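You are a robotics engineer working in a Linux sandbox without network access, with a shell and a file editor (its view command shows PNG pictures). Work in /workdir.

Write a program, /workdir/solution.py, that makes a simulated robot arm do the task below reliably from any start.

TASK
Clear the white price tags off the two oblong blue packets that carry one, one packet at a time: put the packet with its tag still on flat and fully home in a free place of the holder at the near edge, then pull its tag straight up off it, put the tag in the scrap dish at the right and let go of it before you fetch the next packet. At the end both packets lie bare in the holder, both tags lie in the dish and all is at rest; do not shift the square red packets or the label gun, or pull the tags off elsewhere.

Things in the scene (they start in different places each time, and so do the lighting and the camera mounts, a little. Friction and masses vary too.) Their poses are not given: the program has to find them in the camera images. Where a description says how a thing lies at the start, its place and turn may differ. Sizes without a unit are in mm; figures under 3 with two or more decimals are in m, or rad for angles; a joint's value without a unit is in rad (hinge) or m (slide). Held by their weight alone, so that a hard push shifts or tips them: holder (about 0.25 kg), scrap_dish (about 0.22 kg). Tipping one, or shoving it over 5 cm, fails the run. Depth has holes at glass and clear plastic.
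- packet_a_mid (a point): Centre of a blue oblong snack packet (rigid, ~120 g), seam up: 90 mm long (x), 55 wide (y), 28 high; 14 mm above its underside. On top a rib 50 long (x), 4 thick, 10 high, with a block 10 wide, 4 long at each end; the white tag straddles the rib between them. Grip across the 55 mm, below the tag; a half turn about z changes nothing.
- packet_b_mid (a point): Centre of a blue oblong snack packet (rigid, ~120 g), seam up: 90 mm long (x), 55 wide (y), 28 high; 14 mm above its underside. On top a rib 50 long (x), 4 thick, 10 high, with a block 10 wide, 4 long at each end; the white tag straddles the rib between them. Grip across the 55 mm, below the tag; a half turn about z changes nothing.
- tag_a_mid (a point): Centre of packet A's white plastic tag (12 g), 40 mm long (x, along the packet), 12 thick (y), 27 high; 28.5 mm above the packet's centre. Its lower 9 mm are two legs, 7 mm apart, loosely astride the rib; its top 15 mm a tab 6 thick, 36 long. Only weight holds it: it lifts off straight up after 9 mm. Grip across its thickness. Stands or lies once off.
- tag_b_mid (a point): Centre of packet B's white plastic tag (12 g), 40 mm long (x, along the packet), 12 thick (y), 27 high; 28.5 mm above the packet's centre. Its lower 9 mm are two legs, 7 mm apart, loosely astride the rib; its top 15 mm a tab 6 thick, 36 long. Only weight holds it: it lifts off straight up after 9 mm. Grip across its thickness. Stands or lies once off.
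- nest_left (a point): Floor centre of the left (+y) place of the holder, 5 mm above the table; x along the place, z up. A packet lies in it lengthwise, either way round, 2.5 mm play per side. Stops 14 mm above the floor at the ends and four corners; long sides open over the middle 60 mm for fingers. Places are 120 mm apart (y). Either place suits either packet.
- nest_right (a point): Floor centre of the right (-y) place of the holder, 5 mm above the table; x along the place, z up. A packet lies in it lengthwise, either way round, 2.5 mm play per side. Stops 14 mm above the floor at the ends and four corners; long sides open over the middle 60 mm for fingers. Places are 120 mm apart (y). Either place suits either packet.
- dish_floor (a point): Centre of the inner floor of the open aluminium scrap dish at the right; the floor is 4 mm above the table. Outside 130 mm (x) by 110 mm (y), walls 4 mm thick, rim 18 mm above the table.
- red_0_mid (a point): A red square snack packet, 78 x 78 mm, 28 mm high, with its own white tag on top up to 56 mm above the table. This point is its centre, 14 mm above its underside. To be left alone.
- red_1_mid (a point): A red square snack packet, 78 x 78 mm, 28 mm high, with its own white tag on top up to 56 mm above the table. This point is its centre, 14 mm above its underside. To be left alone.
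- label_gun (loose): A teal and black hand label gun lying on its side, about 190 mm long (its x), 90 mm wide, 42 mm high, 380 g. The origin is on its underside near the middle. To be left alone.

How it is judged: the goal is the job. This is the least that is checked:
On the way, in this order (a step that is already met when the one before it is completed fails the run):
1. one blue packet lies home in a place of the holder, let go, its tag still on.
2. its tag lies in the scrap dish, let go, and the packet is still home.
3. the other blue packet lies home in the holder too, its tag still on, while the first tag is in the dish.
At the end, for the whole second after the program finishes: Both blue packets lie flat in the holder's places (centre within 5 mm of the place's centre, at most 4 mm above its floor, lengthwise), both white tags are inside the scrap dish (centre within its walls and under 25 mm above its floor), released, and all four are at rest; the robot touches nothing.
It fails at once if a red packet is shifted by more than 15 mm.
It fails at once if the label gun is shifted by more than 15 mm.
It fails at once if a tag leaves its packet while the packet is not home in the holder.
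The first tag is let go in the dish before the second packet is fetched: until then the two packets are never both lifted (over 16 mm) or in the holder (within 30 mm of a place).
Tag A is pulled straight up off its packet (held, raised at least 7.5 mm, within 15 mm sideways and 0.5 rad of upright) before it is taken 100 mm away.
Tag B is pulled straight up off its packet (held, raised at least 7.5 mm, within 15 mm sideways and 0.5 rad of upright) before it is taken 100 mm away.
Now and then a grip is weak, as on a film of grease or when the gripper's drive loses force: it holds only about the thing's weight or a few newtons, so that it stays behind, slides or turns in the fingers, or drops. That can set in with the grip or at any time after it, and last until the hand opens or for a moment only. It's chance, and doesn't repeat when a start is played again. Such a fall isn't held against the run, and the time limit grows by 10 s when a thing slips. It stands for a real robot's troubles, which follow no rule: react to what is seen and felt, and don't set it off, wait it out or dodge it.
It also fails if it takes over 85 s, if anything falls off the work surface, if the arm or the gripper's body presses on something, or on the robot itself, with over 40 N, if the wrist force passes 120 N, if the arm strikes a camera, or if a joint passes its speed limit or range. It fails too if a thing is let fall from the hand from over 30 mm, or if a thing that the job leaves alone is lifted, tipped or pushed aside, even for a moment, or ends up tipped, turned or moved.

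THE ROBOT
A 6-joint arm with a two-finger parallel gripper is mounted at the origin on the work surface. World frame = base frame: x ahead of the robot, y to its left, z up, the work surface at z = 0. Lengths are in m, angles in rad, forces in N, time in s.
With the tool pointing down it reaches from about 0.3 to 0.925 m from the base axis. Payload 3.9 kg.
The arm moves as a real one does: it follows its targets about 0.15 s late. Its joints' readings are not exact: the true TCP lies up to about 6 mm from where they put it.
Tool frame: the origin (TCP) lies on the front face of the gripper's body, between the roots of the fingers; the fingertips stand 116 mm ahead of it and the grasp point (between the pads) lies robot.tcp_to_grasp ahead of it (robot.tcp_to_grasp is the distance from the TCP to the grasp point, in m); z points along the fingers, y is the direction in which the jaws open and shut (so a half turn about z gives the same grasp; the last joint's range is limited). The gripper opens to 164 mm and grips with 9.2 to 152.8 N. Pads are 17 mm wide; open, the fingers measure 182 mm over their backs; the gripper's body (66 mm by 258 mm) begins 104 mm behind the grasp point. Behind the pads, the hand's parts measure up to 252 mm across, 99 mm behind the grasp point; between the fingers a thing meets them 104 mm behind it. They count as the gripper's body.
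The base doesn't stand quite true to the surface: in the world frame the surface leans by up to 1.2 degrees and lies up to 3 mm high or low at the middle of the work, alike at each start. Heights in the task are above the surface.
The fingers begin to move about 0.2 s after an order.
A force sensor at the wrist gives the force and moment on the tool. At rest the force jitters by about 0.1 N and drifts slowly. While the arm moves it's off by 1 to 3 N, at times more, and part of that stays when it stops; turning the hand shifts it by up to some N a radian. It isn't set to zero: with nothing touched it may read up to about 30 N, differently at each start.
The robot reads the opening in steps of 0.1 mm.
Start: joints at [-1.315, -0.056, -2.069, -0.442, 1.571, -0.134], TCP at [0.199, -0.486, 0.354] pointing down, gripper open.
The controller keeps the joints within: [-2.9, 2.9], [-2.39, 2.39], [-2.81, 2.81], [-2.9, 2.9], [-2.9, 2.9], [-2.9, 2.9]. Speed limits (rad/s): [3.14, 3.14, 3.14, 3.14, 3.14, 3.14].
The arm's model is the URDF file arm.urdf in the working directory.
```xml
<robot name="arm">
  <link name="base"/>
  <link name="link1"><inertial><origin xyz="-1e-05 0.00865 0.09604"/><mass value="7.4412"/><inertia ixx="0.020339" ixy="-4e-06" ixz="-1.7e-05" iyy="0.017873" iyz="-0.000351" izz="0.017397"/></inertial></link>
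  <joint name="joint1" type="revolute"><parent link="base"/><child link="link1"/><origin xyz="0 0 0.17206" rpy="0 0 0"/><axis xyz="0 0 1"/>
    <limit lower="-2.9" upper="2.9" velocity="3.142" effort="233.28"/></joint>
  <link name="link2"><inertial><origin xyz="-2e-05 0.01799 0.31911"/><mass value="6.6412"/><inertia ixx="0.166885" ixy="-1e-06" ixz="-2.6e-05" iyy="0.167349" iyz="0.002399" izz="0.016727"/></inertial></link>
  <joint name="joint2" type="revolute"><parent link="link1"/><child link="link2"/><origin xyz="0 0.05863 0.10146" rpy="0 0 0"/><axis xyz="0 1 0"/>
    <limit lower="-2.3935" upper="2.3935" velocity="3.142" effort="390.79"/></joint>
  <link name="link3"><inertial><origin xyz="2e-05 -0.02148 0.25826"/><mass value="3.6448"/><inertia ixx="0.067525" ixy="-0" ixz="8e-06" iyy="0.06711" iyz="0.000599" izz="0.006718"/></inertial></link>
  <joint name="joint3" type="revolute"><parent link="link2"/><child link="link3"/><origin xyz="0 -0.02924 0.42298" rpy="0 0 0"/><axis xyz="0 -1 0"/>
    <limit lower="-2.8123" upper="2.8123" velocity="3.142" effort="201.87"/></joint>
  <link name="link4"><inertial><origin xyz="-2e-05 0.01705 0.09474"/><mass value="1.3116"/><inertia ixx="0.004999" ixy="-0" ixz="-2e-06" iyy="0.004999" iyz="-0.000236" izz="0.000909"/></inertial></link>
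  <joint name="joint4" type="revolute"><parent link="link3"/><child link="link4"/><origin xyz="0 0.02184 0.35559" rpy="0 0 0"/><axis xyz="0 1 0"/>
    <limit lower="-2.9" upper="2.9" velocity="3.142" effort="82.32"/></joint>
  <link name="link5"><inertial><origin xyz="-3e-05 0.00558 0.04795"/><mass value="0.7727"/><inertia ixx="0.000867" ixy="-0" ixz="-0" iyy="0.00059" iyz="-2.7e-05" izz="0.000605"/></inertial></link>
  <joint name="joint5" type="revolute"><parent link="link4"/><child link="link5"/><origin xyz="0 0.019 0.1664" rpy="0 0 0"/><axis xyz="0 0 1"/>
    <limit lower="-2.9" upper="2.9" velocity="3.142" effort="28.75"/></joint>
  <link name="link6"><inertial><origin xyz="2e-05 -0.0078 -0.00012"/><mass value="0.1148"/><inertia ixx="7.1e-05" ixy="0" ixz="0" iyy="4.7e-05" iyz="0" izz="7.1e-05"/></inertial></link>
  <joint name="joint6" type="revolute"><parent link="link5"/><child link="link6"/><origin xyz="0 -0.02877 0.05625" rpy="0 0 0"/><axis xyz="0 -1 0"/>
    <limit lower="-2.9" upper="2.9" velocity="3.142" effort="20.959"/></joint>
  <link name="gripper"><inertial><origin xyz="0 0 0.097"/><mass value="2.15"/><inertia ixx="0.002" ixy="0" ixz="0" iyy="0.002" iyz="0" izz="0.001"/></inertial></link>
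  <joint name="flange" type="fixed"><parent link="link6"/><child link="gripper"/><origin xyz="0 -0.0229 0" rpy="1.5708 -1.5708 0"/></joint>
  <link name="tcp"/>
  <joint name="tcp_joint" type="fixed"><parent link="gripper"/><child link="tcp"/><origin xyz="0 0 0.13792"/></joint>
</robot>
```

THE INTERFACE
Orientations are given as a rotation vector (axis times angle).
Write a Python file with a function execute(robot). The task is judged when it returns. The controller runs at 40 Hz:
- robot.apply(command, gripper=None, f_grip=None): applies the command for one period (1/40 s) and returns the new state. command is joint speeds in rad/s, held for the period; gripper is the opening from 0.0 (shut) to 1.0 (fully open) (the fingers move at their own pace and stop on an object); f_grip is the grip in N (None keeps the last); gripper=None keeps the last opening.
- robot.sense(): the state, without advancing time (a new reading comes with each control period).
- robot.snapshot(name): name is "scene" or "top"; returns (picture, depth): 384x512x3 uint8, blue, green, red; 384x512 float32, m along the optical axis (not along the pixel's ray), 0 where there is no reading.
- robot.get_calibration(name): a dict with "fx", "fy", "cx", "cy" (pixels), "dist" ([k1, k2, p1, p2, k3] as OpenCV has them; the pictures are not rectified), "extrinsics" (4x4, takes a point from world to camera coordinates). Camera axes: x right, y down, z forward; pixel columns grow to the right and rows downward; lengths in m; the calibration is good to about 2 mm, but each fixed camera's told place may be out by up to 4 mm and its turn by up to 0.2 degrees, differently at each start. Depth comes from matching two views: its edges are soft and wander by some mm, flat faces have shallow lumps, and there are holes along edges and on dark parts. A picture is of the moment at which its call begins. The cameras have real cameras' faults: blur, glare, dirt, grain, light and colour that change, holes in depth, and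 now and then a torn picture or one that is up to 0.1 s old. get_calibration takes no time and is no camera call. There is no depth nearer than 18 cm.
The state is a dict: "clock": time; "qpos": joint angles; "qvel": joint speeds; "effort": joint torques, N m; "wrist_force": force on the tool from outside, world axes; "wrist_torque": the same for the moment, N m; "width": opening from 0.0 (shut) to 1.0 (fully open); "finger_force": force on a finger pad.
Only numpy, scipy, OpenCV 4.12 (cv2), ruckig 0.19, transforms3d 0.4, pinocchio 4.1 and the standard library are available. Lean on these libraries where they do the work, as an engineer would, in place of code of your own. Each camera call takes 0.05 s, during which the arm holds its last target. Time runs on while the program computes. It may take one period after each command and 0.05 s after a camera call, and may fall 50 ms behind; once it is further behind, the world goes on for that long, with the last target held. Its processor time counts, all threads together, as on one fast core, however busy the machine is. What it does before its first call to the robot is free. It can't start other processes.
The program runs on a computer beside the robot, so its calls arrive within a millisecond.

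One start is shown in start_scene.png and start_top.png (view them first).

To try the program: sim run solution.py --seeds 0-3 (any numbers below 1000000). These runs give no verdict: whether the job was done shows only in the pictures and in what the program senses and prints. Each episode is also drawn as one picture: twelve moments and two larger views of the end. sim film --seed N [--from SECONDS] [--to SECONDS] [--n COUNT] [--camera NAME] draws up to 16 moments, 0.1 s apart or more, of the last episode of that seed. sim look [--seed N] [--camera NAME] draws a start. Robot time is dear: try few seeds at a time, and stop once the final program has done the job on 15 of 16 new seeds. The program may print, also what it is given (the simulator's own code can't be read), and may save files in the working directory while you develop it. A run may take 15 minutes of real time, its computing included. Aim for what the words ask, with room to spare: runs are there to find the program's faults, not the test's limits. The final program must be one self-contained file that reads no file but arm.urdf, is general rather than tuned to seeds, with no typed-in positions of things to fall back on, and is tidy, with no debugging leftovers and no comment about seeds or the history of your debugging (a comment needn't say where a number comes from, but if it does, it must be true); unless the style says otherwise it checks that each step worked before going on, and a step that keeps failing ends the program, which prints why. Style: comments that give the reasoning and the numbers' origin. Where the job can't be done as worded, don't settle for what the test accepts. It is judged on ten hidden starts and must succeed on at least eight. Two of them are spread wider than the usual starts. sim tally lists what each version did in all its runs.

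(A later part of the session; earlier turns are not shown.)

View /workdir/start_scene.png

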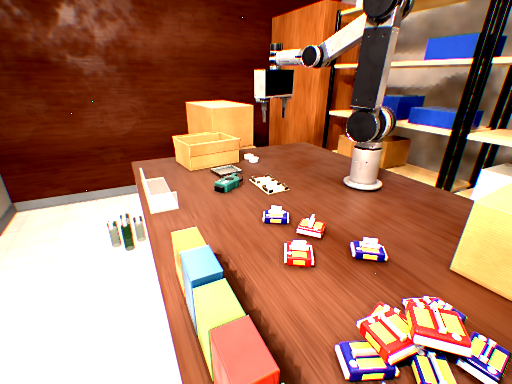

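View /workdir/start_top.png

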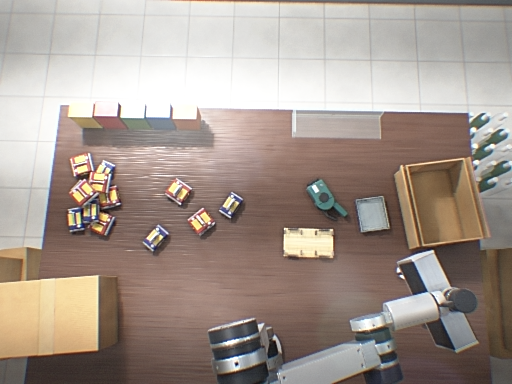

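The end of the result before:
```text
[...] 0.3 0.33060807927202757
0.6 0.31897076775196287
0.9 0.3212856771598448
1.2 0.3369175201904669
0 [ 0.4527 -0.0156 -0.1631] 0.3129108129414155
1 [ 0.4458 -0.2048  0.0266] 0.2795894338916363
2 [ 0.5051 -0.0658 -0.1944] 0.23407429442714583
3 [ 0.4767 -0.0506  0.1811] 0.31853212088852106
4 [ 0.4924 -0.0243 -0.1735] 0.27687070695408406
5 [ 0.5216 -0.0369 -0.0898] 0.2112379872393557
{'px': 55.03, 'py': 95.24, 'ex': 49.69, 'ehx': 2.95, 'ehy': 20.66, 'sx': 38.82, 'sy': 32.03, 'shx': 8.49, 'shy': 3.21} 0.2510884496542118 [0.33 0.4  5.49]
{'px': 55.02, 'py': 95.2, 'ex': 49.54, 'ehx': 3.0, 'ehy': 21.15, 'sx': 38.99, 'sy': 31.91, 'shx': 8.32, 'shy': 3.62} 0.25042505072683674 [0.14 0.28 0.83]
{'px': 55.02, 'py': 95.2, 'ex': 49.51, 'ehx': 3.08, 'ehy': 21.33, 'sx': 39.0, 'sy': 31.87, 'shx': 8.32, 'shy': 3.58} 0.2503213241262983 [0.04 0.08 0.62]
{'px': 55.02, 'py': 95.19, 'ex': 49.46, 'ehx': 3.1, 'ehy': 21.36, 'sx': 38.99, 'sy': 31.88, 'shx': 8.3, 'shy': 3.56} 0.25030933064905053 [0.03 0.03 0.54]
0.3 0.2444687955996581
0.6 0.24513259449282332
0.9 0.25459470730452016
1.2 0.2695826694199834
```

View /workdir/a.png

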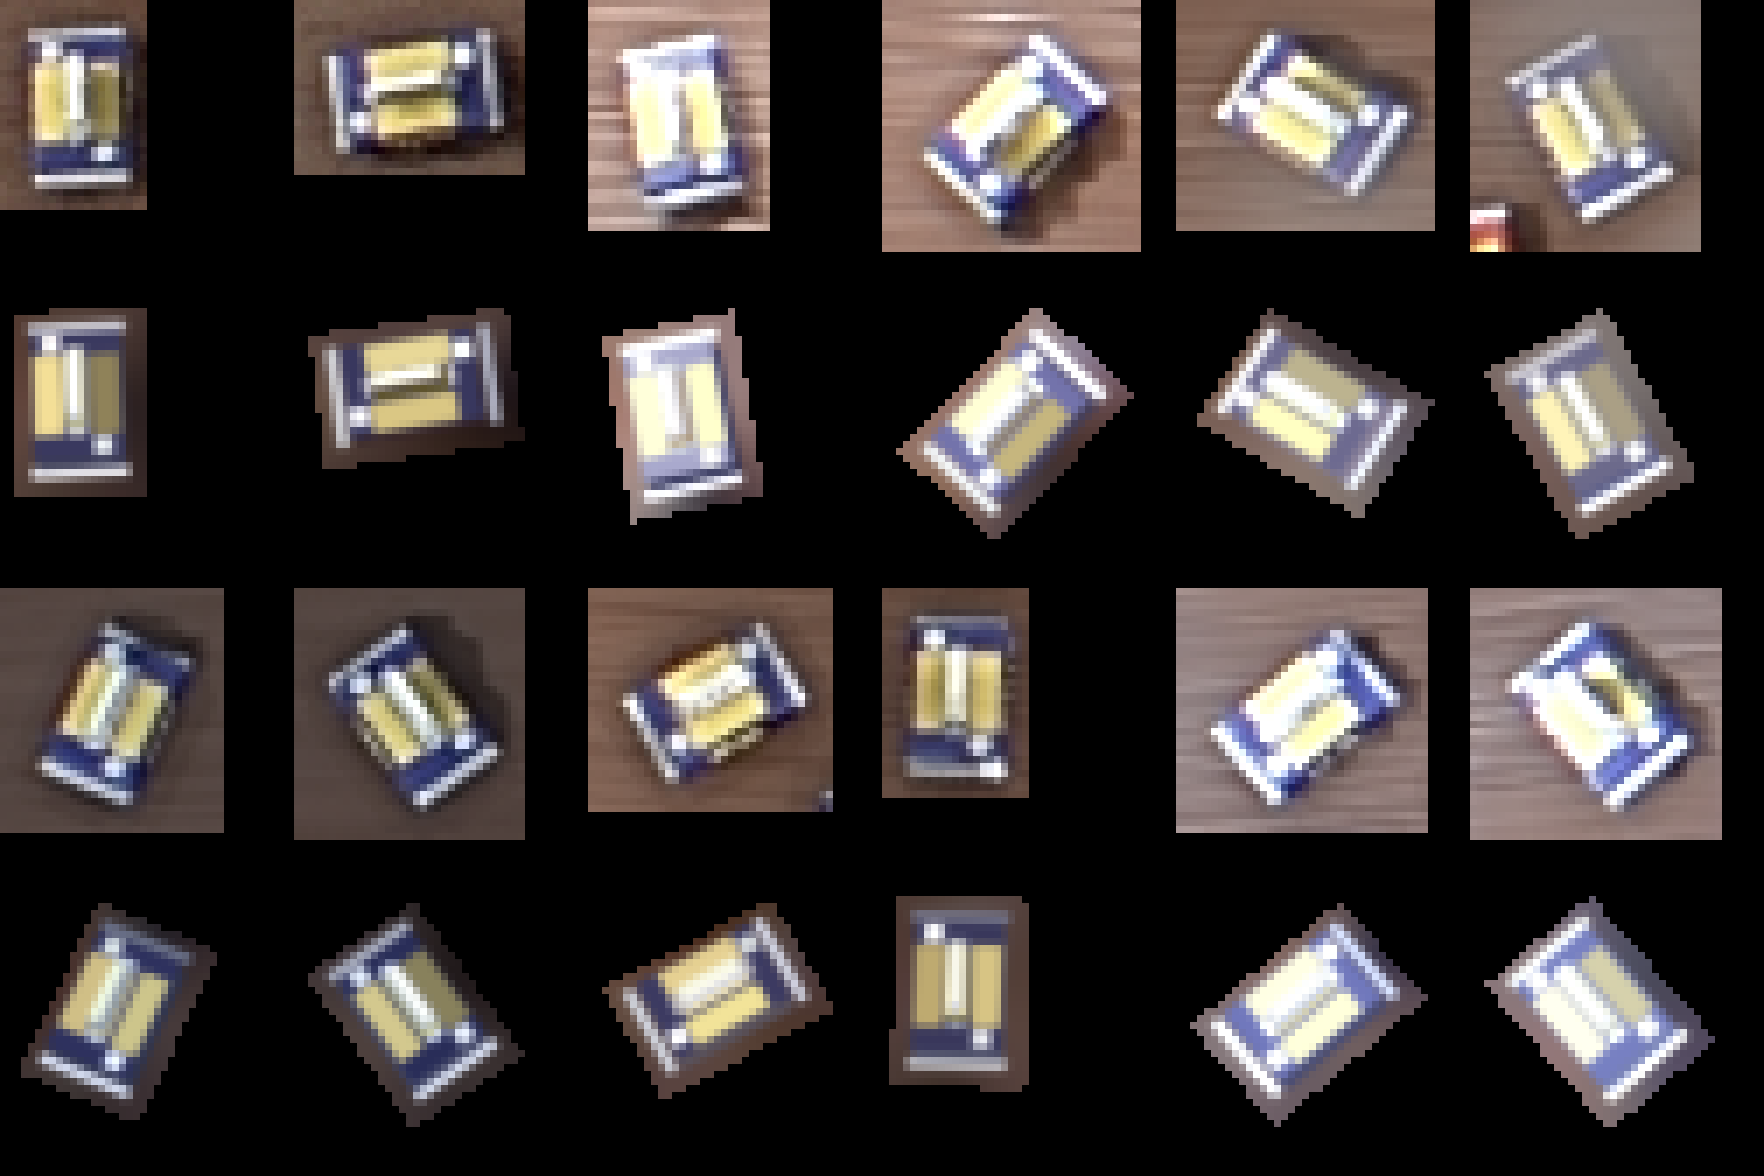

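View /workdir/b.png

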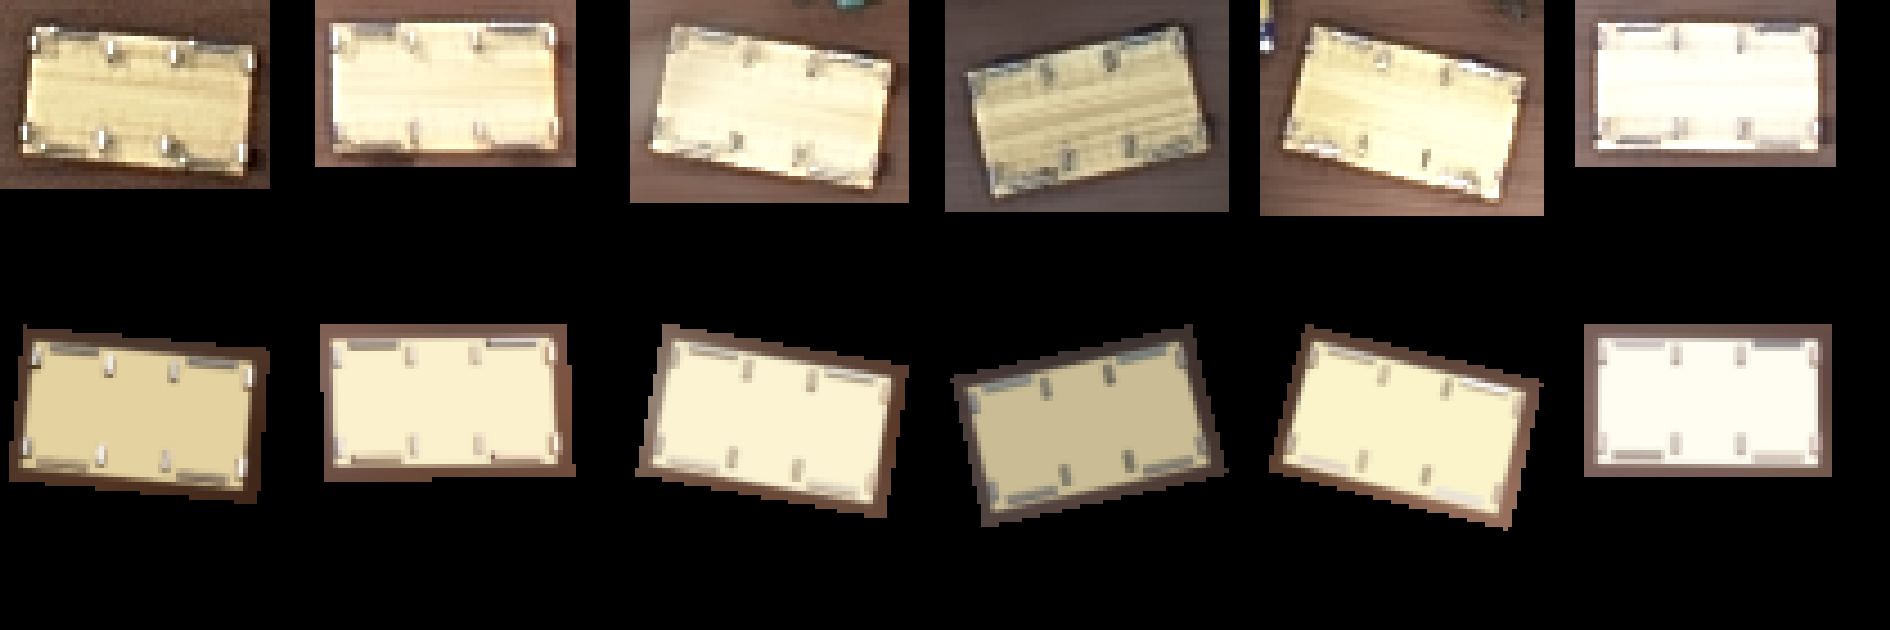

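```bash
cd /workdir; cat > exp.py <<'E'
import numpy as np, pinocchio as pin, ruckig, pickle
DT=.025
M=pin.buildModelFromUrdf('arm.urdf');Dd=M.createData();F=M.getFrameId('tcp')
def fk(q):
    pin.framesForwardKinematics(M,Dd,q);T=Dd.oMf[F];R=T.rotation
    return np.r_[T.translation+.116*R[:,2],np.arctan2(R[1,0],R[0,0])]
def ik(p,q):
    c,s=np.cos(p[3]),np.sin(p[3]);R=np.array([[c,s,0],[s,-c,0],[0,0,-1]]);t=p[:3]+[0,0,.116]
    for i in range(4):
        J=pin.computeFrameJacobian(M,Dd,q,F,pin.LOCAL_WORLD_ALIGNED);pin.framesForwardKinematics(M,Dd,q);T=Dd.oMf[F]
        q=q+np.linalg.solve(J,np.r_[t-T.translation,pin.log3(R@T.rotation.T)])
    return q
def execute(r):
    s=r.sense();S=dict(q=s['qpos'].copy());S['p']=fk(S['q']);print(S['p']);log=[]
    def step(p,g=None,f=None):
        q=ik(p,S['q']);s=r.apply((q-S['q'])/DT,g,f);S['q']=q;S['p']=p.copy()
        log.append(np.r_[s['clock'],p,fk(s['qpos']),s['wrist_force'],s['wrist_torque'],s['width']*164,s['finger_force']]);return s
    def wait(t,g=None,f=None):
        for i in range(int(t/DT)):s=step(S['p'],g,f)
        return s
    def move(p,v=.6):
        i=ruckig.InputParameter(4);i.current_position=S['p'];i.target_position=p;i.max_velocity=[v,v,v,2];i.max_acceleration=[1.5]*3+[6];i.max_jerk=[15]*3+[60];i.synchronization=ruckig.Synchronization.Phase
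        T=ruckig.Trajectory(4);ruckig.Ruckig(4).calculate(i,T)
        for t in np.arange(DT,T.duration+DT,DT):step(np.array(T.at_time(min(t,T.duration))[0]))
    def touch(v,th):
        f0=wait(.3)['wrist_force'][2]
        for i in range(200):
            s=step(S['p']-[0,0,v*DT,0])
            if s['wrist_force'][2]-f0>th:break
        z=fk(s['qpos'])[2];print('touch',s['clock'],z,S['p'][2]);return z
    yaw=min([-.0361+k*np.pi for k in(-2,-1,0,1,2)],key=lambda a:abs(a-S['p'][3]))
    wait(.1,85/164,40)
    move([.6898,.1365,.09,yaw]);move([.6898,.1365,.022,yaw],.25)
    z=touch(.02,4);wait(.4);move([.6898,.1365,z+.004,yaw]);wait(.3);wait(1.,49/164,40)
    move([.6898,.1365,z+.032,yaw],.2);wait(.5);move([.6898,.1365,z+.012,yaw],.2)
    touch(.02,3);p=S['p'].copy();p[2]=z+.004;wait(0.025);step(p);wait(.5);wait(.6,0);wait(.8,75/164)
    move([.6898,.1365,z+.044,yaw],.2);wait(.3);wait(1.5,0,15);wait(.6,30/164);move([.6898,.1365,z+.09,yaw],.2);wait(.3)
    pickle.dump((np.array(log),r.snapshot('top'),r.snapshot('scene')),open('log.pkl','wb'))
E
sim run exp.py --seeds 0; python3 -c "
import pickle,numpy as np
np.set_printoptions(suppress=True,linewidth=200,precision=2)
L=pickle.load(open('log.pkl','rb'))[0]
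for l in L[::2]: print('%.3f'%l[0],'%.1f'%(l[3]*1e3),(l[5:8]-l[1:4])*1e3,l[9:12]-L[0,9:12],((l[12:15]-L[0,12:15])*1e3).round(),l[15:])
"
```

```text
seed 0: ran (14.9 s)
  peaks (forces smoothed over 0.04 s; joint_speed as a share of its limit): {'wrist_N': 68.21, 'joint_speed': 0.52}
  printed:
    [ 0.19944985 -0.48547347  0.23790916 -1.18099407]
    touch 3.775 -0.0005975582555627496 -0.004000000000000021
    touch 8.025 -0.000706276544356163 -0.00409755825556276
seed 0 drawn, picture: /workdir/pics/film_7_0.png
1 run
0.025 237.9 [ 0.  0. -0.] [0. 0. 0.] [0. 0. 0.] [163.98   0.  ]
0.075 237.9 [ 0.  0. -0.] [-0.08  0.08 -0.22] [-1. -0. 24.] [163.98   0.  ]
0.125 237.9 [-0.03 -0.05  0.02] [-0.05  0.09 -0.1 ] [8. 2. 7.] [163.98   0.  ]
0.175 237.7 [-0.8  -1.17  0.34] [-0.12  0.37  0.04] [ 4. -5. 19.] [163.98   0.  ]
0.225 236.8 [-3.71 -5.09  1.4 ] [-0.82 -0.2  -0.69] [-40.  84.   1.] [162.9   0. ]
0.275 235.0 [ -8.86 -12.03   3.36] [-1.39 -2.23  0.47] [-215.  159.  -12.] [157.98   0.  ]
0.325 232.3 [-15.47 -20.58   5.51] [-2.15 -2.32  1.37] [-278.  231.  -15.] [151.38   0.  ]
0.375 228.7 [-22.88 -29.91   7.66] [-3.75 -1.71  2.54] [-315.  264.  -13.] [144.31   0.  ]
0.425 224.3 [-30.57 -39.76   9.93] [-4.11 -3.34  2.21] [-345.  294.   -1.] [136.87   0.  ]
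0.475 218.9 [-38.36 -50.    12.36] [-2.17 -3.81  0.53] [-351.  315.   -4.] [129.55   0.  ]
0.525 212.7 [-46.07 -60.45  14.89] [-3.35 -2.9  -1.73] [-378.  308.   -3.] [122.12   0.  ]
0.575 205.8 [-52.93 -70.04  17.2 ] [-5.67 -1.44 -0.85] [-357.  320.  -22.] [114.68   0.  ]
0.625 198.7 [-57.64 -77.09  18.87] [-4.92 -1.54 -0.58] [-307.  274.   -1.] [107.12   0.  ]
0.675 191.5 [-60.12 -81.27  19.8 ] [-5.3  -0.8   1.57] [-197.  170.   -9.] [99.68  0.  ]
0.725 184.4 [-61.25 -83.54  20.24] [-4.36 -3.41 -0.04] [-119.  125.    5.] [92.25  0.  ]
0.775 177.3 [-61.76 -84.75  20.55] [-4.84  0.33  2.  ] [-52. 114.   0.] [87.57  0.  ]
0.825 170.1 [-61.9  -85.53  21.02] [-4.08 -1.12  0.58] [-52.  66. -14.] [85.89  0.  ]
0.875 163.0 [-61.97 -86.04  21.32] [-2.42 -0.91 -1.53] [-46.  81.  -3.] [85.29  0.  ]
0.925 155.9 [-62.05 -86.37  21.54] [-2.88 -1.08 -2.17] [-35.  72. -13.] [85.05  0.  ]
0.975 148.7 [-62.64 -86.29  21.19] [-5.44 -1.17 -1.44] [-45.  95. -16.] [85.05  0.  ]
1.025 141.6 [-63.23 -86.27  20.94] [ 0.07  1.48 -0.45] [-54. 101.  -6.] [85.05  0.  ]
1.075 134.5 [-63.45 -86.45  21.11] [-3.21  2.13  0.4 ] [-77.  93. -16.] [85.05  0.  ]
1.125 127.3 [-63.53 -86.64  21.39] [-3.57  0.83 -0.13] [-81. 100. -25.] [85.05  0.  ]
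1.175 120.2 [-63.49 -86.63  21.59] [-3.26 -2.09  0.24] [-96.  92.  -7.] [85.05  0.  ]
1.225 113.5 [-62.3  -85.14  21.4 ] [-2.75  0.02 -0.22] [-98.  79. -17.] [85.05  0.  ]
1.275 107.5 [-58.84 -80.65  20.45] [-4.33 -0.16 -0.43] [-37.  -4. -21.] [85.05  0.  ]
1.325 102.4 [-53.36 -73.28  18.72] [-4.3   1.14 -1.18] [ 81. -71.  -5.] [85.05  0.  ]
1.375 98.1 [-46.46 -64.    16.62] [-2.06  3.96 -2.25] [ 141. -150.  -23.] [85.05  0.  ]
1.425 94.8 [-39.1  -53.71  14.17] [-1.51  0.93 -3.24] [ 211. -179.  -11.] [85.05  0.  ]
1.475 92.4 [-31.67 -42.98  11.39] [-1.5   2.3  -0.14] [ 225. -168.   -4.] [85.05  0.  ]
1.525 90.8 [-24.11 -32.11   8.56] [-2.89  3.01 -0.5 ] [ 223. -169.  -14.] [85.05  0.  ]
1.575 90.1 [-16.5  -21.41   5.82] [-2.66  2.34 -1.15] [ 220. -185.  -11.] [85.05  0.  ]
1.625 90.0 [ -9.9  -12.2    3.49] [-2.04  2.58  0.33] [ 203. -154.  -21.] [85.05  0.  ]
1.675 90.0 [-5.45 -6.    1.96] [-3.06  0.49 -0.82] [139. -82. -30.] [85.05  0.  ]
1.725 88.9 [-2.93 -2.68  2.18] [-3.34  0.47 -0.83] [  8.   9. -13.] [85.05  0.  ]
1.775 85.2 [-1.5  -1.16  5.55] [-4.33 -0.28  0.15] [-75.  55. -45.] [85.05  0.  ]
1.825 77.7 [-0.8  -0.59 12.04] [-4.5  -1.39  1.47] [-126.   93.  -41.] [85.05  0.  ]
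1.875 66.9 [ 0.15 -0.33 20.4 ] [-4.6  -1.66  1.96] [-145.   92.  -29.] [85.05  0.  ]
1.925 54.6 [ 1.43 -0.19 28.1 ] [-3.06 -1.3   3.24] [-154.   31.  -38.] [85.05  0.  ]
1.975 42.5 [ 1.91 -0.14 32.21] [-4.43 -2.6   2.28] [-153.   85.  -20.] [85.05  0.  ]
2.025 32.3 [ 1.83 -0.16 31.9 ] [-3.78 -1.49  0.41] [-161.   99.  -39.] [85.05  0.  ]
2.075 25.7 [ 1.47 -0.19 27.18] [-4.42 -1.81 -0.98] [-167.   99.  -24.] [85.05  0.  ]
2.125 22.6 [ 0.94 -0.24 19.52] [-5.41 -1.47 -1.68] [-163.   96.  -39.] [85.05  0.  ]
2.175 22.0 [ 0.4  -0.29 11.64] [-5.71 -1.7  -2.68] [-171.  117.  -21.] [85.05  0.  ]
2.225 22.0 [ 0.07 -0.33  6.  ] [-5.35 -1.9  -2.3 ] [-160.  117.  -25.] [85.05  0.  ]
2.275 22.0 [ 0.11 -0.32  3.07] [-4.48 -1.31 -1.45] [-159.  127.  -21.] [85.05  0.  ]
2.325 22.0 [ 0.41 -0.29  1.9 ] [-4.57 -1.53 -0.69] [-160.  108.  -25.] [85.05  0.  ]
2.375 22.0 [ 0.68 -0.24  1.52] [-4.77 -1.95 -0.36] [-177.  107.  -30.] [85.05  0.  ]
2.425 22.0 [ 0.81 -0.17  1.37] [-4.67 -1.65 -0.3 ] [-152.  112.  -33.] [85.05  0.  ]
2.475 22.0 [ 0.81 -0.12  1.26] [-4.73 -1.76 -0.34] [-163.  101.  -34.] [85.05  0.  ]
2.525 21.0 [ 0.75 -0.07  2.14] [-4.89 -1.88 -0.08] [-160.  109.  -33.] [85.05  0.  ]
2.575 20.0 [ 0.73 -0.01  2.89] [-4.65 -1.82  0.25] [-160.   96.  -26.] [85.05  0.  ]
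2.625 19.0 [0.69 0.01 3.28] [-4.43 -2.02  0.15] [-157.  109.  -25.] [85.05  0.  ]
2.675 18.0 [0.59 0.03 3.38] [-4.52 -1.57 -0.13] [-157.  114.  -30.] [85.05  0.  ]
2.725 17.0 [0.48 0.03 3.35] [-4.51 -1.44 -0.78] [-167.  104.  -32.] [85.05  0.  ]
2.775 16.0 [0.39 0.03 3.27] [-4.34 -1.67 -0.74] [-161.   92.  -40.] [85.05  0.  ]
2.825 15.0 [0.32 0.04 3.2 ] [-4.7  -1.55 -0.07] [-156.  107.  -24.] [85.05  0.  ]
2.875 14.0 [0.29 0.04 3.14] [-4.51 -2.01 -0.23] [-160.   82.  -18.] [85.05  0.  ]
2.925 13.0 [0.27 0.04 3.12] [-4.09 -1.85 -0.18] [-165.   93.  -34.] [85.05  0.  ]
2.975 12.0 [0.27 0.03 3.1 ] [-4.59 -1.9   0.02] [-149.  100.  -30.] [85.05  0.  ]
3.025 11.0 [0.25 0.03 3.08] [-4.65 -2.05  0.43] [-174.  113.  -36.] [85.05  0.  ]
3.075 10.0 [0.26 0.03 3.08] [-4.48 -1.41  0.1 ] [-144.   99.  -37.] [85.05  0.  ]
3.125 9.0 [0.25 0.03 3.08] [-4.47 -1.53 -0.28] [-139.   95.  -37.] [85.05  0.  ]
3.175 8.0 [0.25 0.04 3.07] [-4.72 -1.87 -0.49] [-156.  104.  -13.] [85.05  0.  ]
3.225 7.0 [0.25 0.03 3.07] [-4.59 -2.22  0.05] [-160.  112.  -34.] [85.05  0.  ]
3.275 6.0 [0.25 0.03 3.07] [-4.55 -1.68  0.05] [-157.  105.  -24.] [85.05  0.  ]
3.325 5.0 [0.26 0.03 3.07] [-4.29 -2.13 -0.17] [-171.   99.  -19.] [85.05  0.  ]
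3.375 4.0 [0.25 0.03 3.07] [-4.92 -2.09 -0.25] [-159.  109.  -35.] [85.05  0.  ]
3.425 3.0 [0.25 0.03 3.07] [-4.83 -1.81  0.12] [-157.  117.  -44.] [85.05  0.  ]
3.475 2.0 [0.25 0.03 3.07] [-4.62 -1.59 -0.14] [-170.   98.  -11.] [85.05  0.  ]
3.525 1.0 [0.26 0.03 3.07] [-4.38 -1.67 -0.43] [-154.  103.  -12.] [85.05  0.  ]
3.575 -0.0 [0.25 0.03 3.07] [-4.61 -1.89 -0.18] [-159.  107.  -18.] [85.05  0.  ]
3.625 -1.0 [0.26 0.03 3.08] [-4.85 -1.86 -0.58] [-181.   91.  -17.] [85.05  0.  ]
3.675 -2.0 [0.25 0.03 3.07] [-4.9  -1.77 -0.19] [-153.   88.  -19.] [85.05  0.  ]
3.725 -3.0 [0.25 0.03 3.07] [-5.18 -1.83 -0.03] [-161.   96.  -13.] [85.05  0.  ]
3.775 -4.0 [0.43 0.07 3.4 ] [-21.86  -6.03  22.72] [-274. 4819.  785.] [84.93 11.11]
3.825 -4.0 [0.67 0.11 3.28] [-34.84  -9.56  39.82] [-363. 8334. 1373.] [84.93 20.03]
3.875 -4.0 [0.78 0.14 3.2 ] [-42.56 -11.55  49.01] [ -500. 10455.  1733.] [84.93 24.64]
3.925 -4.0 [0.82 0.15 3.18] [-45.38 -12.24  51.6 ] [ -580. 11140.  1842.] [84.93 26.01]
3.975 -4.0 [0.84 0.16 3.17] [-46.06 -12.58  52.56] [ -614. 11385.  1890.] [84.93 26.39]
4.025 -4.0 [0.85 0.16 3.18] [-46.5  -12.58  52.64] [ -634. 11471.  1909.] [84.81 26.47]
4.075 -4.0 [0.84 0.16 3.17] [-46.57 -12.58  52.74] [ -628. 11477.  1904.] [84.81 26.49]
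4.125 -4.0 [0.85 0.16 3.17] [-46.62 -12.6   52.77] [ -626. 11486.  1915.] [84.81 26.49]
4.175 -4.0 [0.84 0.17 3.17] [-46.62 -12.51  52.72] [ -634. 11493.  1907.] [84.81 26.48]
4.225 -3.7 [0.85 0.17 2.86] [-46.53 -12.71  52.68] [ -627. 11495.  1909.] [84.81 26.48]
4.275 -1.8 [0.84 0.17 0.93] [-46.51 -12.56  52.78] [ -620. 11490.  1904.] [84.81 26.47]
4.325 1.1 [ 0.82  0.16 -1.91] [-42.81 -11.54  46.09] [ -629. 10457.  1712.] [84.81 23.37]
4.375 3.1 [ 0.53  0.09 -3.63] [-14.85  -4.98  14.37] [-436. 2849.  438.] [84.93  7.26]
4.425 3.4 [-0.14  0.03 -3.67] [-5.05 -1.58 -0.94] [-154.  116.  -60.] [84.93  0.  ]
4.475 3.4 [-0.74 -0.03 -3.01] [-4.58 -1.3  -0.42] [-165.  109.  -35.] [84.93  0.  ]
4.525 3.4 [-0.84 -0.04 -2.24] [-4.64 -1.4  -0.04] [-170.  112.  -20.] [85.05  0.  ]
4.575 3.4 [-0.71 -0.03 -1.59] [-4.63 -1.67 -0.13] [-162.   90.  -23.] [85.05  0.  ]
4.625 3.4 [-0.55 -0.02 -1.14] [-4.61 -1.95 -0.04] [-160.  115.  -25.] [85.05  0.  ]
4.675 3.4 [-0.42 -0.   -0.82] [-4.73 -1.83 -0.26] [-166.  101.  -14.] [85.05  0.  ]
4.725 3.4 [-0.3   0.01 -0.58] [-4.47 -1.67 -0.13] [-171.  107.  -28.] [85.05  0.  ]
4.775 3.4 [-0.19  0.02 -0.38] [-4.85 -1.98 -0.05] [-176.  104.  -37.] [85.05  0.  ]
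4.825 3.4 [-0.09  0.03 -0.22] [-4.76 -1.7  -0.32] [-160.  104.  -38.] [85.05  0.  ]
4.875 3.4 [-0.02  0.03 -0.08] [-4.65 -1.92 -0.18] [-171.  108.  -29.] [85.05  0.  ]
4.925 3.4 [0.05 0.04 0.02] [-4.67 -1.8  -0.16] [-160.   95.  -23.] [85.05  0.  ]
4.975 3.4 [0.1  0.05 0.1 ] [-4.65 -1.87 -0.37] [-147.  113.  -20.] [81.81  0.  ]
5.025 3.4 [0.13 0.04 0.17] [-4.74 -1.68 -0.29] [-170.   89.  -31.] [75.81  0.  ]
5.075 3.4 [0.16 0.06 0.22] [-4.59 -1.87 -0.33] [-148.  102.  -38.] [68.85  0.  ]
5.125 3.4 [0.18 0.05 0.25] [-5.05 -1.79 -0.29] [-148.   96.  -13.] [61.54  0.  ]
5.175 3.4 [0.2  0.06 0.28] [-4.81 -1.89 -0.19] [-161.   85.  -34.] [54.46  0.  ]
5.225 3.4 [0.21 0.06 0.3 ] [-4.66 -1.7  -0.25] [-157.  106.  -22.] [50.86  0.  ]
5.275 3.4 [0.22 0.06 0.31] [-4.78 -1.83 -0.16] [-149.  104.  -33.] [49.66  0.  ]
5.325 3.4 [0.22 0.06 0.32] [-4.63 -1.76 -0.21] [-166.  106.  -20.] [49.18  0.  ]
5.375 3.4 [0.23 0.06 0.32] [-4.72 -1.61 -0.16] [-152.  111.  -17.] [49.06  0.  ]
5.425 3.4 [0.23 0.06 0.33] [-4.73 -1.82 -0.18] [-151.  109.  -40.] [49.06  0.  ]
5.475 3.4 [0.23 0.06 0.33] [-4.77 -1.76 -0.16] [-157.  100.  -40.] [49.06  0.  ]
5.525 3.4 [0.23 0.06 0.33] [-4.73 -1.93 -0.22] [-163.   98.   -8.] [49.06  0.  ]
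5.575 3.4 [0.23 0.06 0.34] [-4.61 -1.7  -0.45] [-154.   98.  -22.] [48.94  0.  ]
5.625 3.4 [0.24 0.05 0.34] [-4.75 -1.57 -0.08] [-136.  120.  -21.] [48.94  0.  ]
5.675 3.4 [0.24 0.06 0.34] [-4.51 -1.73 -0.08] [-174.  103.  -35.] [48.94  0.  ]
5.725 3.4 [0.23 0.07 0.34] [-4.71 -1.77 -0.08] [-145.   93.  -47.] [48.94  0.  ]
5.775 3.7 [0.24 0.06 0.03] [-4.66 -1.76  0.12] [-163.  110.  -17.] [48.94  0.  ]
5.825 5.9 [ 0.22  0.06 -2.14] [-4.62 -1.88 -0.43] [-144.   97.  -40.] [48.94  0.  ]
5.875 11.1 [ 0.07  0.04 -7.05] [-4.39 -2.06 -0.78] [-144.   87.  -14.] [48.94  0.  ]
5.925 18.1 [ -0.22   0.02 -12.52] [-4.17 -1.76 -1.18] [-156.  107.  -34.] [48.94  0.  ]
5.975 24.8 [ -0.39  -0.   -15.86] [-4.49 -2.2  -1.43] [-156.  131.  -33.] [48.94  0.  ]
6.025 29.5 [ -0.21   0.02 -15.24] [-4.7  -1.38 -0.16] [-163.  119.  -22.] [48.94  0.  ]
6.075 31.2 [  0.27   0.06 -10.76] [-4.72 -1.04  0.93] [-172.  107.  -27.] [48.94  0.  ]
6.125 31.4 [ 0.84  0.12 -5.46] [-4.69 -1.4   1.86] [-163.   91.  -12.] [48.94  0.  ]
6.175 31.4 [ 1.14  0.15 -1.89] [-4.81 -1.91  2.47] [-156.   81.  -25.] [48.94  0.  ]
6.225 31.4 [ 1.01  0.13 -0.24] [-4.85 -2.24  0.93] [-154.   82.  -36.] [48.94  0.  ]
6.275 31.4 [0.66 0.1  0.24] [-5.01 -1.79  0.23] [-158.  120.  -31.] [48.94  0.  ]
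6.325 31.4 [0.41 0.07 0.3 ] [-4.81 -2.01  0.17] [-157.  119.  -20.] [48.94  0.  ]
6.375 31.4 [0.28 0.06 0.27] [-4.45 -1.62 -0.4 ] [-155.   91.  -23.] [48.94  0.  ]
6.425 31.4 [0.21 0.06 0.22] [-4.78 -1.78 -0.44] [-147.  114.  -16.] [48.94  0.  ]
6.475 31.4 [0.19 0.05 0.2 ] [-4.71 -1.41  0.06] [-167.  101.  -36.] [48.94  0.  ]
6.525 31.4 [0.18 0.06 0.2 ] [-4.7  -1.7  -0.31] [-165.  101.  -36.] [48.94  0.  ]
6.575 31.4 [0.17 0.05 0.19] [-4.62 -1.74 -0.23] [-151.   91.  -30.] [48.94  0.  ]
6.625 31.4 [0.16 0.05 0.18] [-4.79 -1.68 -0.09] [-150.  101.  -31.] [48.94  0.  ]
6.675 31.1 [0.16 0.06 0.5 ] [-4.66 -1.65 -0.  ] [-161.  111.  -27.] [48.94  0.  ]
6.725 28.9 [0.17 0.06 2.68] [-4.42 -1.8  -0.03] [-154.  100.  -23.] [48.94  0.  ]
6.775 24.2 [0.22 0.06 7.37] [-5.01 -1.92  0.62] [-160.  152.  -17.] [48.94  0.  ]
6.825 18.5 [ 0.85  0.13 12.21] [-4.4  -1.9   1.55] [-152.  131.  -12.] [48.94  0.  ]
6.875 13.9 [ 1.65  0.2  14.42] [-3.81 -1.94  2.57] [-154.   51.  -40.] [48.94  0.  ]
6.925 11.7 [ 1.66  0.2  12.23] [-5.11 -1.35  1.3 ] [-148.   63.  -31.] [48.94  0.  ]
6.975 11.4 [1.04 0.13 7.68] [-4.47 -1.77 -0.62] [-162.  124.   -9.] [48.94  0.  ]
7.025 11.4 [0.38 0.07 3.93] [-4.73 -2.09 -1.58] [-174.  125.  -21.] [48.94  0.  ]
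7.075 11.4 [0.11 0.05 1.87] [-4.85 -1.72 -0.88] [-158.  117.  -28.] [48.94  0.  ]
7.125 11.4 [0.19 0.05 1.05] [-4.86 -1.73 -0.27] [-144.  121.  -31.] [48.94  0.  ]
7.175 11.4 [0.34 0.07 0.79] [-4.78 -1.42 -0.16] [-149.  105.  -15.] [48.94  0.  ]
7.225 11.4 [0.45 0.08 0.73] [-4.64 -1.58  0.05] [-142.   99.  -21.] [48.94  0.  ]
7.275 10.9 [0.48 0.09 1.19] [-4.54 -1.6  -0.19] [-164.   89.  -37.] [48.94  0.  ]
7.325 9.9 [0.48 0.09 2.12] [-4.43 -1.52  0.34] [-155.  112.  -37.] [48.94  0.  ]
7.375 8.9 [0.52 0.09 2.79] [-4.15 -1.6   0.28] [-149.  104.  -18.] [48.94  0.  ]
7.425 7.9 [0.5  0.09 3.1 ] [-4.91 -1.51  0.13] [-143.   99.  -24.] [48.94  0.  ]
7.475 6.9 [0.42 0.08 3.17] [-4.65 -1.5  -0.06] [-146.  103.  -24.] [48.94  0.  ]
7.525 5.9 [0.34 0.07 3.16] [-4.48 -1.46 -0.1 ] [-165.  109.  -29.] [48.94  0.  ]
7.575 4.9 [0.29 0.06 3.12] [-4.41 -1.47 -0.37] [-152.  102.  -28.] [48.94  0.  ]
7.625 3.9 [0.26 0.06 3.09] [-4.81 -1.6  -0.55] [-154.  107.  -33.] [48.94  0.  ]
7.675 2.9 [0.25 0.06 3.07] [-4.95 -1.66 -0.12] [-144.  114.  -30.] [48.94  0.  ]
7.725 1.9 [0.24 0.07 3.06] [-4.99 -1.52 -0.26] [-165.  106.  -24.] [48.94  0.  ]
7.775 0.9 [0.24 0.07 3.06] [-4.68 -1.53 -0.04] [-142.   87.  -26.] [48.94  0.  ]
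7.825 -0.1 [0.24 0.06 3.06] [-4.53 -1.48 -0.22] [-155.   96.  -13.] [48.94  0.  ]
7.875 -1.1 [0.23 0.06 3.05] [-4.44 -1.26  0.08] [-156.   87.  -16.] [48.94  0.  ]
7.925 -2.1 [0.24 0.06 3.06] [-4.7  -1.15  0.47] [-169.  103.  -29.] [48.94  0.  ]
7.975 -3.1 [0.24 0.07 3.06] [-5.   -1.86 -0.14] [-165.   94.   -1.] [48.94  0.  ]
8.025 -4.1 [0.4  0.09 3.39] [-23.77  -5.46  24.26] [-456. 5393.  537.] [48.94 11.95]
8.075 3.4 [ 0.53  0.13 -4.25] [-37.98  -7.89  43.02] [-671. 9258.  943.] [48.94 21.64]
8.125 3.4 [ 0.47  0.12 -4.14] [-26.51  -5.74  23.97] [-584. 6038.  609.] [48.94 12.23]
8.175 3.4 [-0.05  0.07 -3.52] [-5.   -1.04 -0.66] [-130.  120.  -44.] [48.94  0.  ]
8.225 3.4 [-0.42  0.03 -2.61] [-4.85 -1.49  0.59] [-147.  105.  -19.] [48.94  0.  ]
8.275 3.4 [-0.63  0.01 -1.96] [-4.53 -1.68  0.09] [-153.  111.  -38.] [48.94  0.  ]
8.325 3.4 [-0.75 -0.   -1.56] [-4.77 -2.4   0.15] [-186.   97.  -31.] [48.94  0.  ]
8.375 3.4 [-0.69  0.   -1.22] [-4.65 -2.04 -0.34] [-165.   90.  -28.] [48.94  0.  ]
8.425 3.4 [-0.55  0.01 -0.91] [-4.67 -1.89  0.06] [-163.  110.  -27.] [48.94  0.  ]
8.475 3.4 [-0.39  0.03 -0.65] [-4.77 -1.82  0.22] [-154.   94.  -18.] [48.94  0.  ]
8.525 3.4 [-0.25  0.04 -0.42] [-4.82 -1.53 -0.1 ] [-159.   97.  -41.] [48.94  0.  ]
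8.575 3.4 [-0.14  0.05 -0.25] [-4.62 -1.87 -0.19] [-156.   98.  -24.] [48.94  0.  ]
8.625 3.4 [-0.05  0.07 -0.1 ] [-4.55 -2.05 -0.23] [-160.  105.  -21.] [48.94  0.  ]
8.675 3.4 [0.02 0.07 0.  ] [-4.68 -1.88 -0.28] [-156.   86.  -22.] [48.94  0.  ]
8.725 3.4 [0.08 0.08 0.09] [-4.41 -1.72 -0.03] [-177.  100.  -13.] [48.94  0.  ]
8.775 3.4 [0.12 0.08 0.16] [-4.17 -1.8  -0.2 ] [-175.   83.  -35.] [48.94  0.  ]
8.825 3.4 [0.15 0.08 0.21] [-4.66 -1.75 -0.2 ] [-153.   84.  -34.] [45.82  0.  ]
8.875 3.4 [0.17 0.09 0.24] [-4.65 -1.91 -0.35] [-157.   94.  -20.] [39.83  0.  ]
8.925 3.4 [0.19 0.08 0.27] [-4.73 -1.79  0.09] [-157.  112.  -17.] [32.87  0.  ]
8.975 3.4 [0.2  0.09 0.3 ] [-4.57 -2.03 -0.1 ] [-166.  105.  -35.] [25.55  0.  ]
9.025 3.4 [0.21 0.09 0.31] [-4.62 -1.79  0.01] [-167.  101.  -39.] [18.23  0.  ]
9.075 3.4 [0.22 0.09 0.32] [-4.61 -1.78 -0.04] [-151.   97.  -28.] [10.8  0. ]
9.125 3.4 [0.22 0.09 0.32] [-4.68 -1.61  0.11] [-153.  112.  -23.] [4.2 0. ]
9.175 3.4 [0.22 0.1  0.33] [-4.69 -1.81  0.01] [-168.   96.  -33.] [1.44 0.  ]
9.225 3.4 [0.23 0.09 0.34] [-4.74 -1.94 -0.23] [-158.  114.  -33.] [0.48 0.  ]
9.275 3.4 [0.23 0.09 0.34] [-4.63 -1.6   0.05] [-167.  104.  -35.] [0.48 0.  ]
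9.325 3.4 [0.23 0.09 0.34] [-4.71 -1.68 -0.11] [-167.  116.  -16.] [0.48 0.  ]
9.375 3.4 [0.24 0.09 0.34] [-4.53 -1.77 -0.05] [-172.  107.  -15.] [1.56 0.  ]
9.425 3.4 [0.24 0.09 0.34] [-4.71 -1.72 -0.05] [-151.  104.  -32.] [6.48 0.  ]
9.475 3.4 [0.23 0.09 0.34] [-4.53 -1.62 -0.08] [-170.  114.  -32.] [13.08  0.  ]
9.525 3.4 [0.23 0.1  0.33] [-4.57 -1.74 -0.16] [-162.  117.  -20.] [20.15  0.  ]
9.575 3.4 [0.24 0.09 0.34] [-4.61 -1.76 -0.17] [-158.   95.  -22.] [27.59  0.  ]
9.625 3.4 [0.23 0.09 0.34] [-4.6  -1.63  0.12] [-146.  113.  -15.] [34.91  0.  ]
9.675 3.4 [0.24 0.1  0.34] [-4.83 -1.9  -0.12] [-158.  101.  -33.] [42.34  0.  ]
9.725 3.4 [0.23 0.09 0.34] [-4.82 -1.7  -0.2 ] [-148.  102.  -28.] [49.78  0.  ]
9.775 3.4 [0.24 0.09 0.34] [-4.79 -1.82  0.05] [-165.  100.  -11.] [57.34  0.  ]
9.825 3.4 [0.24 0.09 0.35] [-4.57 -1.87 -0.25] [-168.  112.  -24.] [64.78  0.  ]
9.875 3.4 [0.23 0.08 0.33] [-4.75 -1.67 -0.14] [-154.   95.  -14.] [71.13  0.  ]
9.925 3.4 [0.24 0.06 0.34] [-4.46 -1.78 -0.23] [-178.   95.  -29.] [73.65  0.  ]
9.975 3.4 [0.25 0.03 0.31] [-4.85 -1.77 -0.07] [-156.   98.  -21.] [74.49  0.  ]
10.025 4.5 [ 0.25  0.01 -0.71] [-4.68 -1.73 -0.42] [-182.  117.  -27.] [74.85  0.  ]
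10.075 8.2 [ 0.18 -0.01 -4.4 ] [-4.73 -1.62 -0.46] [-168.   81.  -34.] [74.97  0.  ]
10.125 15.3 [ -0.05  -0.04 -10.74] [-4.4  -1.36 -2.09] [-139.   79.  -35.] [74.97  0.  ]
10.175 24.2 [ -0.37  -0.09 -17.09] [-4.93 -1.13 -2.35] [-158.  112.  -28.] [74.97  0.  ]
10.225 32.8 [ -0.46  -0.1  -20.8 ] [-6.18 -0.82 -1.84] [-166.  125.  -12.] [74.97  0.  ]
10.275 39.5 [ -0.18  -0.07 -20.32] [-5.85 -2.31 -0.87] [-175.  113.  -39.] [74.97  0.  ]
10.325 42.7 [  0.35  -0.02 -15.54] [-4.03 -1.94  0.37] [-169.  108.  -32.] [74.97  0.  ]
10.375 43.4 [ 0.9   0.03 -9.03] [-4.56 -2.25  1.38] [-159.  101.   -7.] [74.97  0.  ]
10.425 43.4 [ 1.24  0.06 -3.89] [-4.11 -1.68  2.34] [-151.   87.  -24.] [74.97  0.  ]
10.475 43.4 [ 1.18  0.06 -1.15] [-4.14 -1.78  1.73] [-168.   77.  -39.] [74.97  0.  ]
10.525 43.4 [ 0.81  0.03 -0.15] [-4.66 -1.83  0.75] [-171.   99.  -21.] [74.97  0.  ]
10.575 43.4 [ 0.43 -0.02  0.05] [-4.87 -1.87  0.22] [-164.  117.  -21.] [74.97  0.  ]
10.625 43.4 [ 0.21 -0.03  0.05] [-4.64 -1.82  0.05] [-163.   97.  -38.] [74.97  0.  ]
10.675 43.4 [ 0.1  -0.04  0.01] [-4.65 -1.73  0.1 ] [-160.  107.  -40.] [74.97  0.  ]
10.725 43.4 [ 0.06 -0.04 -0.02] [-4.71 -1.95 -0.2 ] [-160.  100.  -20.] [74.97  0.  ]
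10.775 43.4 [ 0.04 -0.05 -0.01] [-4.56 -1.68 -0.07] [-162.   95.  -36.] [74.97  0.  ]
10.825 43.4 [ 0.04 -0.05  0.01] [-4.63 -1.92 -0.11] [-148.  103.  -33.] [74.97  0.  ]
10.875 43.4 [ 0.05 -0.05  0.05] [-4.54 -1.75 -0.03] [-182.  107.  -21.] [74.97  0.  ]
10.925 43.4 [ 0.06 -0.05  0.07] [-4.65 -1.75 -0.21] [-159.   96.  -45.] [71.73  0.  ]
10.975 43.4 [ 0.08 -0.05  0.11] [-4.65 -2.01 -0.12] [-144.  101.  -19.] [65.74  0.  ]
11.025 43.4 [ 0.16 -0.04  0.19] [-4.63 -1.72  0.09] [-147.   78.  -17.] [58.9  0. ]
11.075 43.4 [ 0.2  -0.04  0.25] [-4.79 -1.68 -0.23] [-160.   91.  -22.] [51.58  0.  ]
11.125 43.4 [ 0.22 -0.04  0.28] [-4.57 -1.85 -0.15] [-158.   92.  -17.] [44.26  0.  ]
11.175 43.4 [ 0.22 -0.03  0.29] [-4.82 -1.85 -0.27] [-169.  105.  -22.] [36.83  0.  ]
11.225 43.4 [ 0.23 -0.03  0.3 ] [-4.47 -1.8  -0.05] [-179.   96.  -29.] [29.39  0.  ]
11.275 43.4 [ 0.23 -0.03  0.31] [-4.87 -1.74 -0.2 ] [-170.  112.  -36.] [21.95  0.  ]
11.325 43.4 [ 0.23 -0.03  0.31] [-4.78 -1.7  -0.13] [-154.  116.  -29.] [14.39  0.  ]
11.375 43.4 [ 0.23 -0.03  0.33] [-4.69 -2.   -0.28] [-155.   92.  -46.] [6.96 0.  ]
11.425 43.4 [ 0.23 -0.03  0.33] [-4.56 -1.77 -0.12] [-149.  109.  -18.] [2.4 0. ]
11.475 43.4 [ 0.24 -0.03  0.33] [-4.61 -1.75 -0.27] [-156.  104.  -31.] [0.84 0.  ]
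11.525 43.4 [ 0.24 -0.03  0.34] [-4.65 -1.79 -0.14] [-150.   93.  -23.] [0.48 0.  ]
11.575 43.4 [ 0.24 -0.03  0.34] [-4.73 -1.8  -0.05] [-160.   95.  -33.] [0.48 0.  ]
11.625 43.4 [ 0.23 -0.03  0.33] [-4.77 -1.73  0.06] [-166.   97.  -31.] [0.48 0.  ]
11.675 43.4 [ 0.23 -0.03  0.33] [-4.77 -2.03 -0.14] [-159.   94.  -42.] [0.48 0.  ]
11.725 43.4 [ 0.24 -0.03  0.33] [-4.73 -1.75 -0.07] [-162.  113.  -22.] [0.48 0.  ]
11.775 43.4 [ 0.23 -0.03  0.33] [-4.49 -1.68 -0.05] [-161.  100.  -25.] [0.48 0.  ]
11.825 43.4 [ 0.23 -0.04  0.33] [-4.46 -1.71  0.09] [-157.  104.  -25.] [0.48 0.  ]
11.875 43.4 [ 0.24 -0.03  0.33] [-4.71 -1.84 -0.16] [-161.  109.  -23.] [0.48 0.  ]
11.925 43.4 [ 0.24 -0.03  0.34] [-4.93 -1.8  -0.05] [-153.  106.   -1.] [0.48 0.  ]
11.975 43.4 [ 0.24 -0.03  0.34] [-4.61 -1.99 -0.23] [-157.   85.  -53.] [0.48 0.  ]
12.025 43.4 [ 0.23 -0.03  0.33] [-4.74 -1.8  -0.27] [-145.   91.  -24.] [0.48 0.  ]
12.075 43.4 [ 0.24 -0.03  0.34] [-4.69 -1.56 -0.11] [-153.  108.  -21.] [0.48 0.  ]
12.125 43.4 [ 0.24 -0.03  0.34] [-4.6  -1.83 -0.07] [-163.   91.  -25.] [0.48 0.  ]
12.175 43.4 [ 0.24 -0.03  0.33] [-4.65 -1.9  -0.14] [-163.   98.  -27.] [0.48 0.  ]
12.225 43.4 [ 0.23 -0.03  0.33] [-4.88 -1.46 -0.14] [-155.   99.  -15.] [0.48 0.  ]
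12.275 43.4 [ 0.24 -0.03  0.33] [-4.58 -1.95 -0.23] [-164.  107.  -41.] [0.48 0.  ]
12.325 43.4 [ 0.23 -0.03  0.33] [-4.71 -1.69 -0.16] [-139.  103.  -10.] [0.48 0.  ]
12.375 43.4 [ 0.23 -0.03  0.33] [-4.67 -1.6  -0.41] [-157.  105.  -15.] [0.48 0.  ]
12.425 43.4 [ 0.24 -0.04  0.33] [-4.56 -1.55 -0.42] [-172.  124.  -25.] [3.72 0.  ]
12.475 43.4 [ 0.24 -0.04  0.34] [-4.78 -1.64  0.08] [-154.  101.  -39.] [9.72 0.  ]
12.525 43.4 [ 0.24 -0.04  0.34] [-4.69 -1.73 -0.27] [-156.   96.  -32.] [16.55  0.  ]
12.575 43.4 [ 0.24 -0.03  0.34] [-4.64 -1.79  0.04] [-158.   83.  -32.] [23.87  0.  ]
12.625 43.4 [ 0.24 -0.04  0.33] [-4.57 -1.77 -0.13] [-158.  102.  -25.] [27.83  0.  ]
12.675 43.4 [ 0.24 -0.03  0.34] [-4.65 -1.74 -0.19] [-156.   95.  -31.] [29.27  0.  ]
12.725 43.4 [ 0.24 -0.04  0.33] [-4.72 -1.56 -0.08] [-156.  102.  -24.] [29.75  0.  ]
12.775 43.4 [ 0.23 -0.03  0.29] [-4.83 -1.75 -0.17] [-156.  106.  -27.] [29.87  0.  ]
12.825 44.5 [ 0.23 -0.04 -0.73] [-4.56 -1.66 -0.21] [-163.   98.  -11.] [29.99  0.  ]
12.875 48.2 [ 0.2  -0.04 -4.39] [-4.78 -1.54 -0.59] [-166.   79.  -31.] [29.99  0.  ]
12.925 55.5 [ -0.    -0.06 -10.91] [-4.5  -2.05 -1.81] [-150.   80.  -36.] [29.99  0.  ]
12.975 65.0 [ -0.33  -0.08 -17.88] [-4.18 -2.11 -2.1 ] [-166.  109.  -28.] [29.99  0.  ]
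13.025 74.7 [ -0.47  -0.1  -22.53] [-4.39 -2.91 -2.55] [-162.  133.  -22.] [29.99  0.  ]
13.075 82.8 [ -0.24  -0.08 -23.15] [-3.81 -1.5  -1.41] [-161.  100.   -5.] [29.99  0.  ]
13.125 87.6 [  0.22  -0.04 -19.28] [-4.98 -1.78  1.14] [-179.  110.  -32.] [29.99  0.  ]
13.175 89.3 [  0.74   0.01 -12.54] [-4.5  -1.63  2.2 ] [-158.   95.  -28.] [29.99  0.  ]
13.225 89.4 [ 1.16  0.05 -6.16] [-4.78 -2.01  2.37] [-161.   76.  -31.] [29.99  0.  ]
13.275 89.4 [ 1.24  0.06 -2.24] [-4.8  -1.33  1.17] [-165.   75.  -18.] [29.99  0.  ]
13.325 89.4 [ 0.94  0.04 -0.55] [-4.41 -2.08  0.92] [-160.  114.  -31.] [29.99  0.  ]
13.375 89.4 [ 0.52 -0.01 -0.09] [-4.62 -1.54  0.13] [-171.  110.  -13.] [29.99  0.  ]
13.425 89.4 [ 0.21 -0.04 -0.07] [-4.73 -1.52  0.18] [-164.  115.  -30.] [29.99  0.  ]
13.475 89.4 [ 0.04 -0.05 -0.13] [-5.01 -1.72 -0.13] [-165.   94.  -37.] [29.99  0.  ]
```

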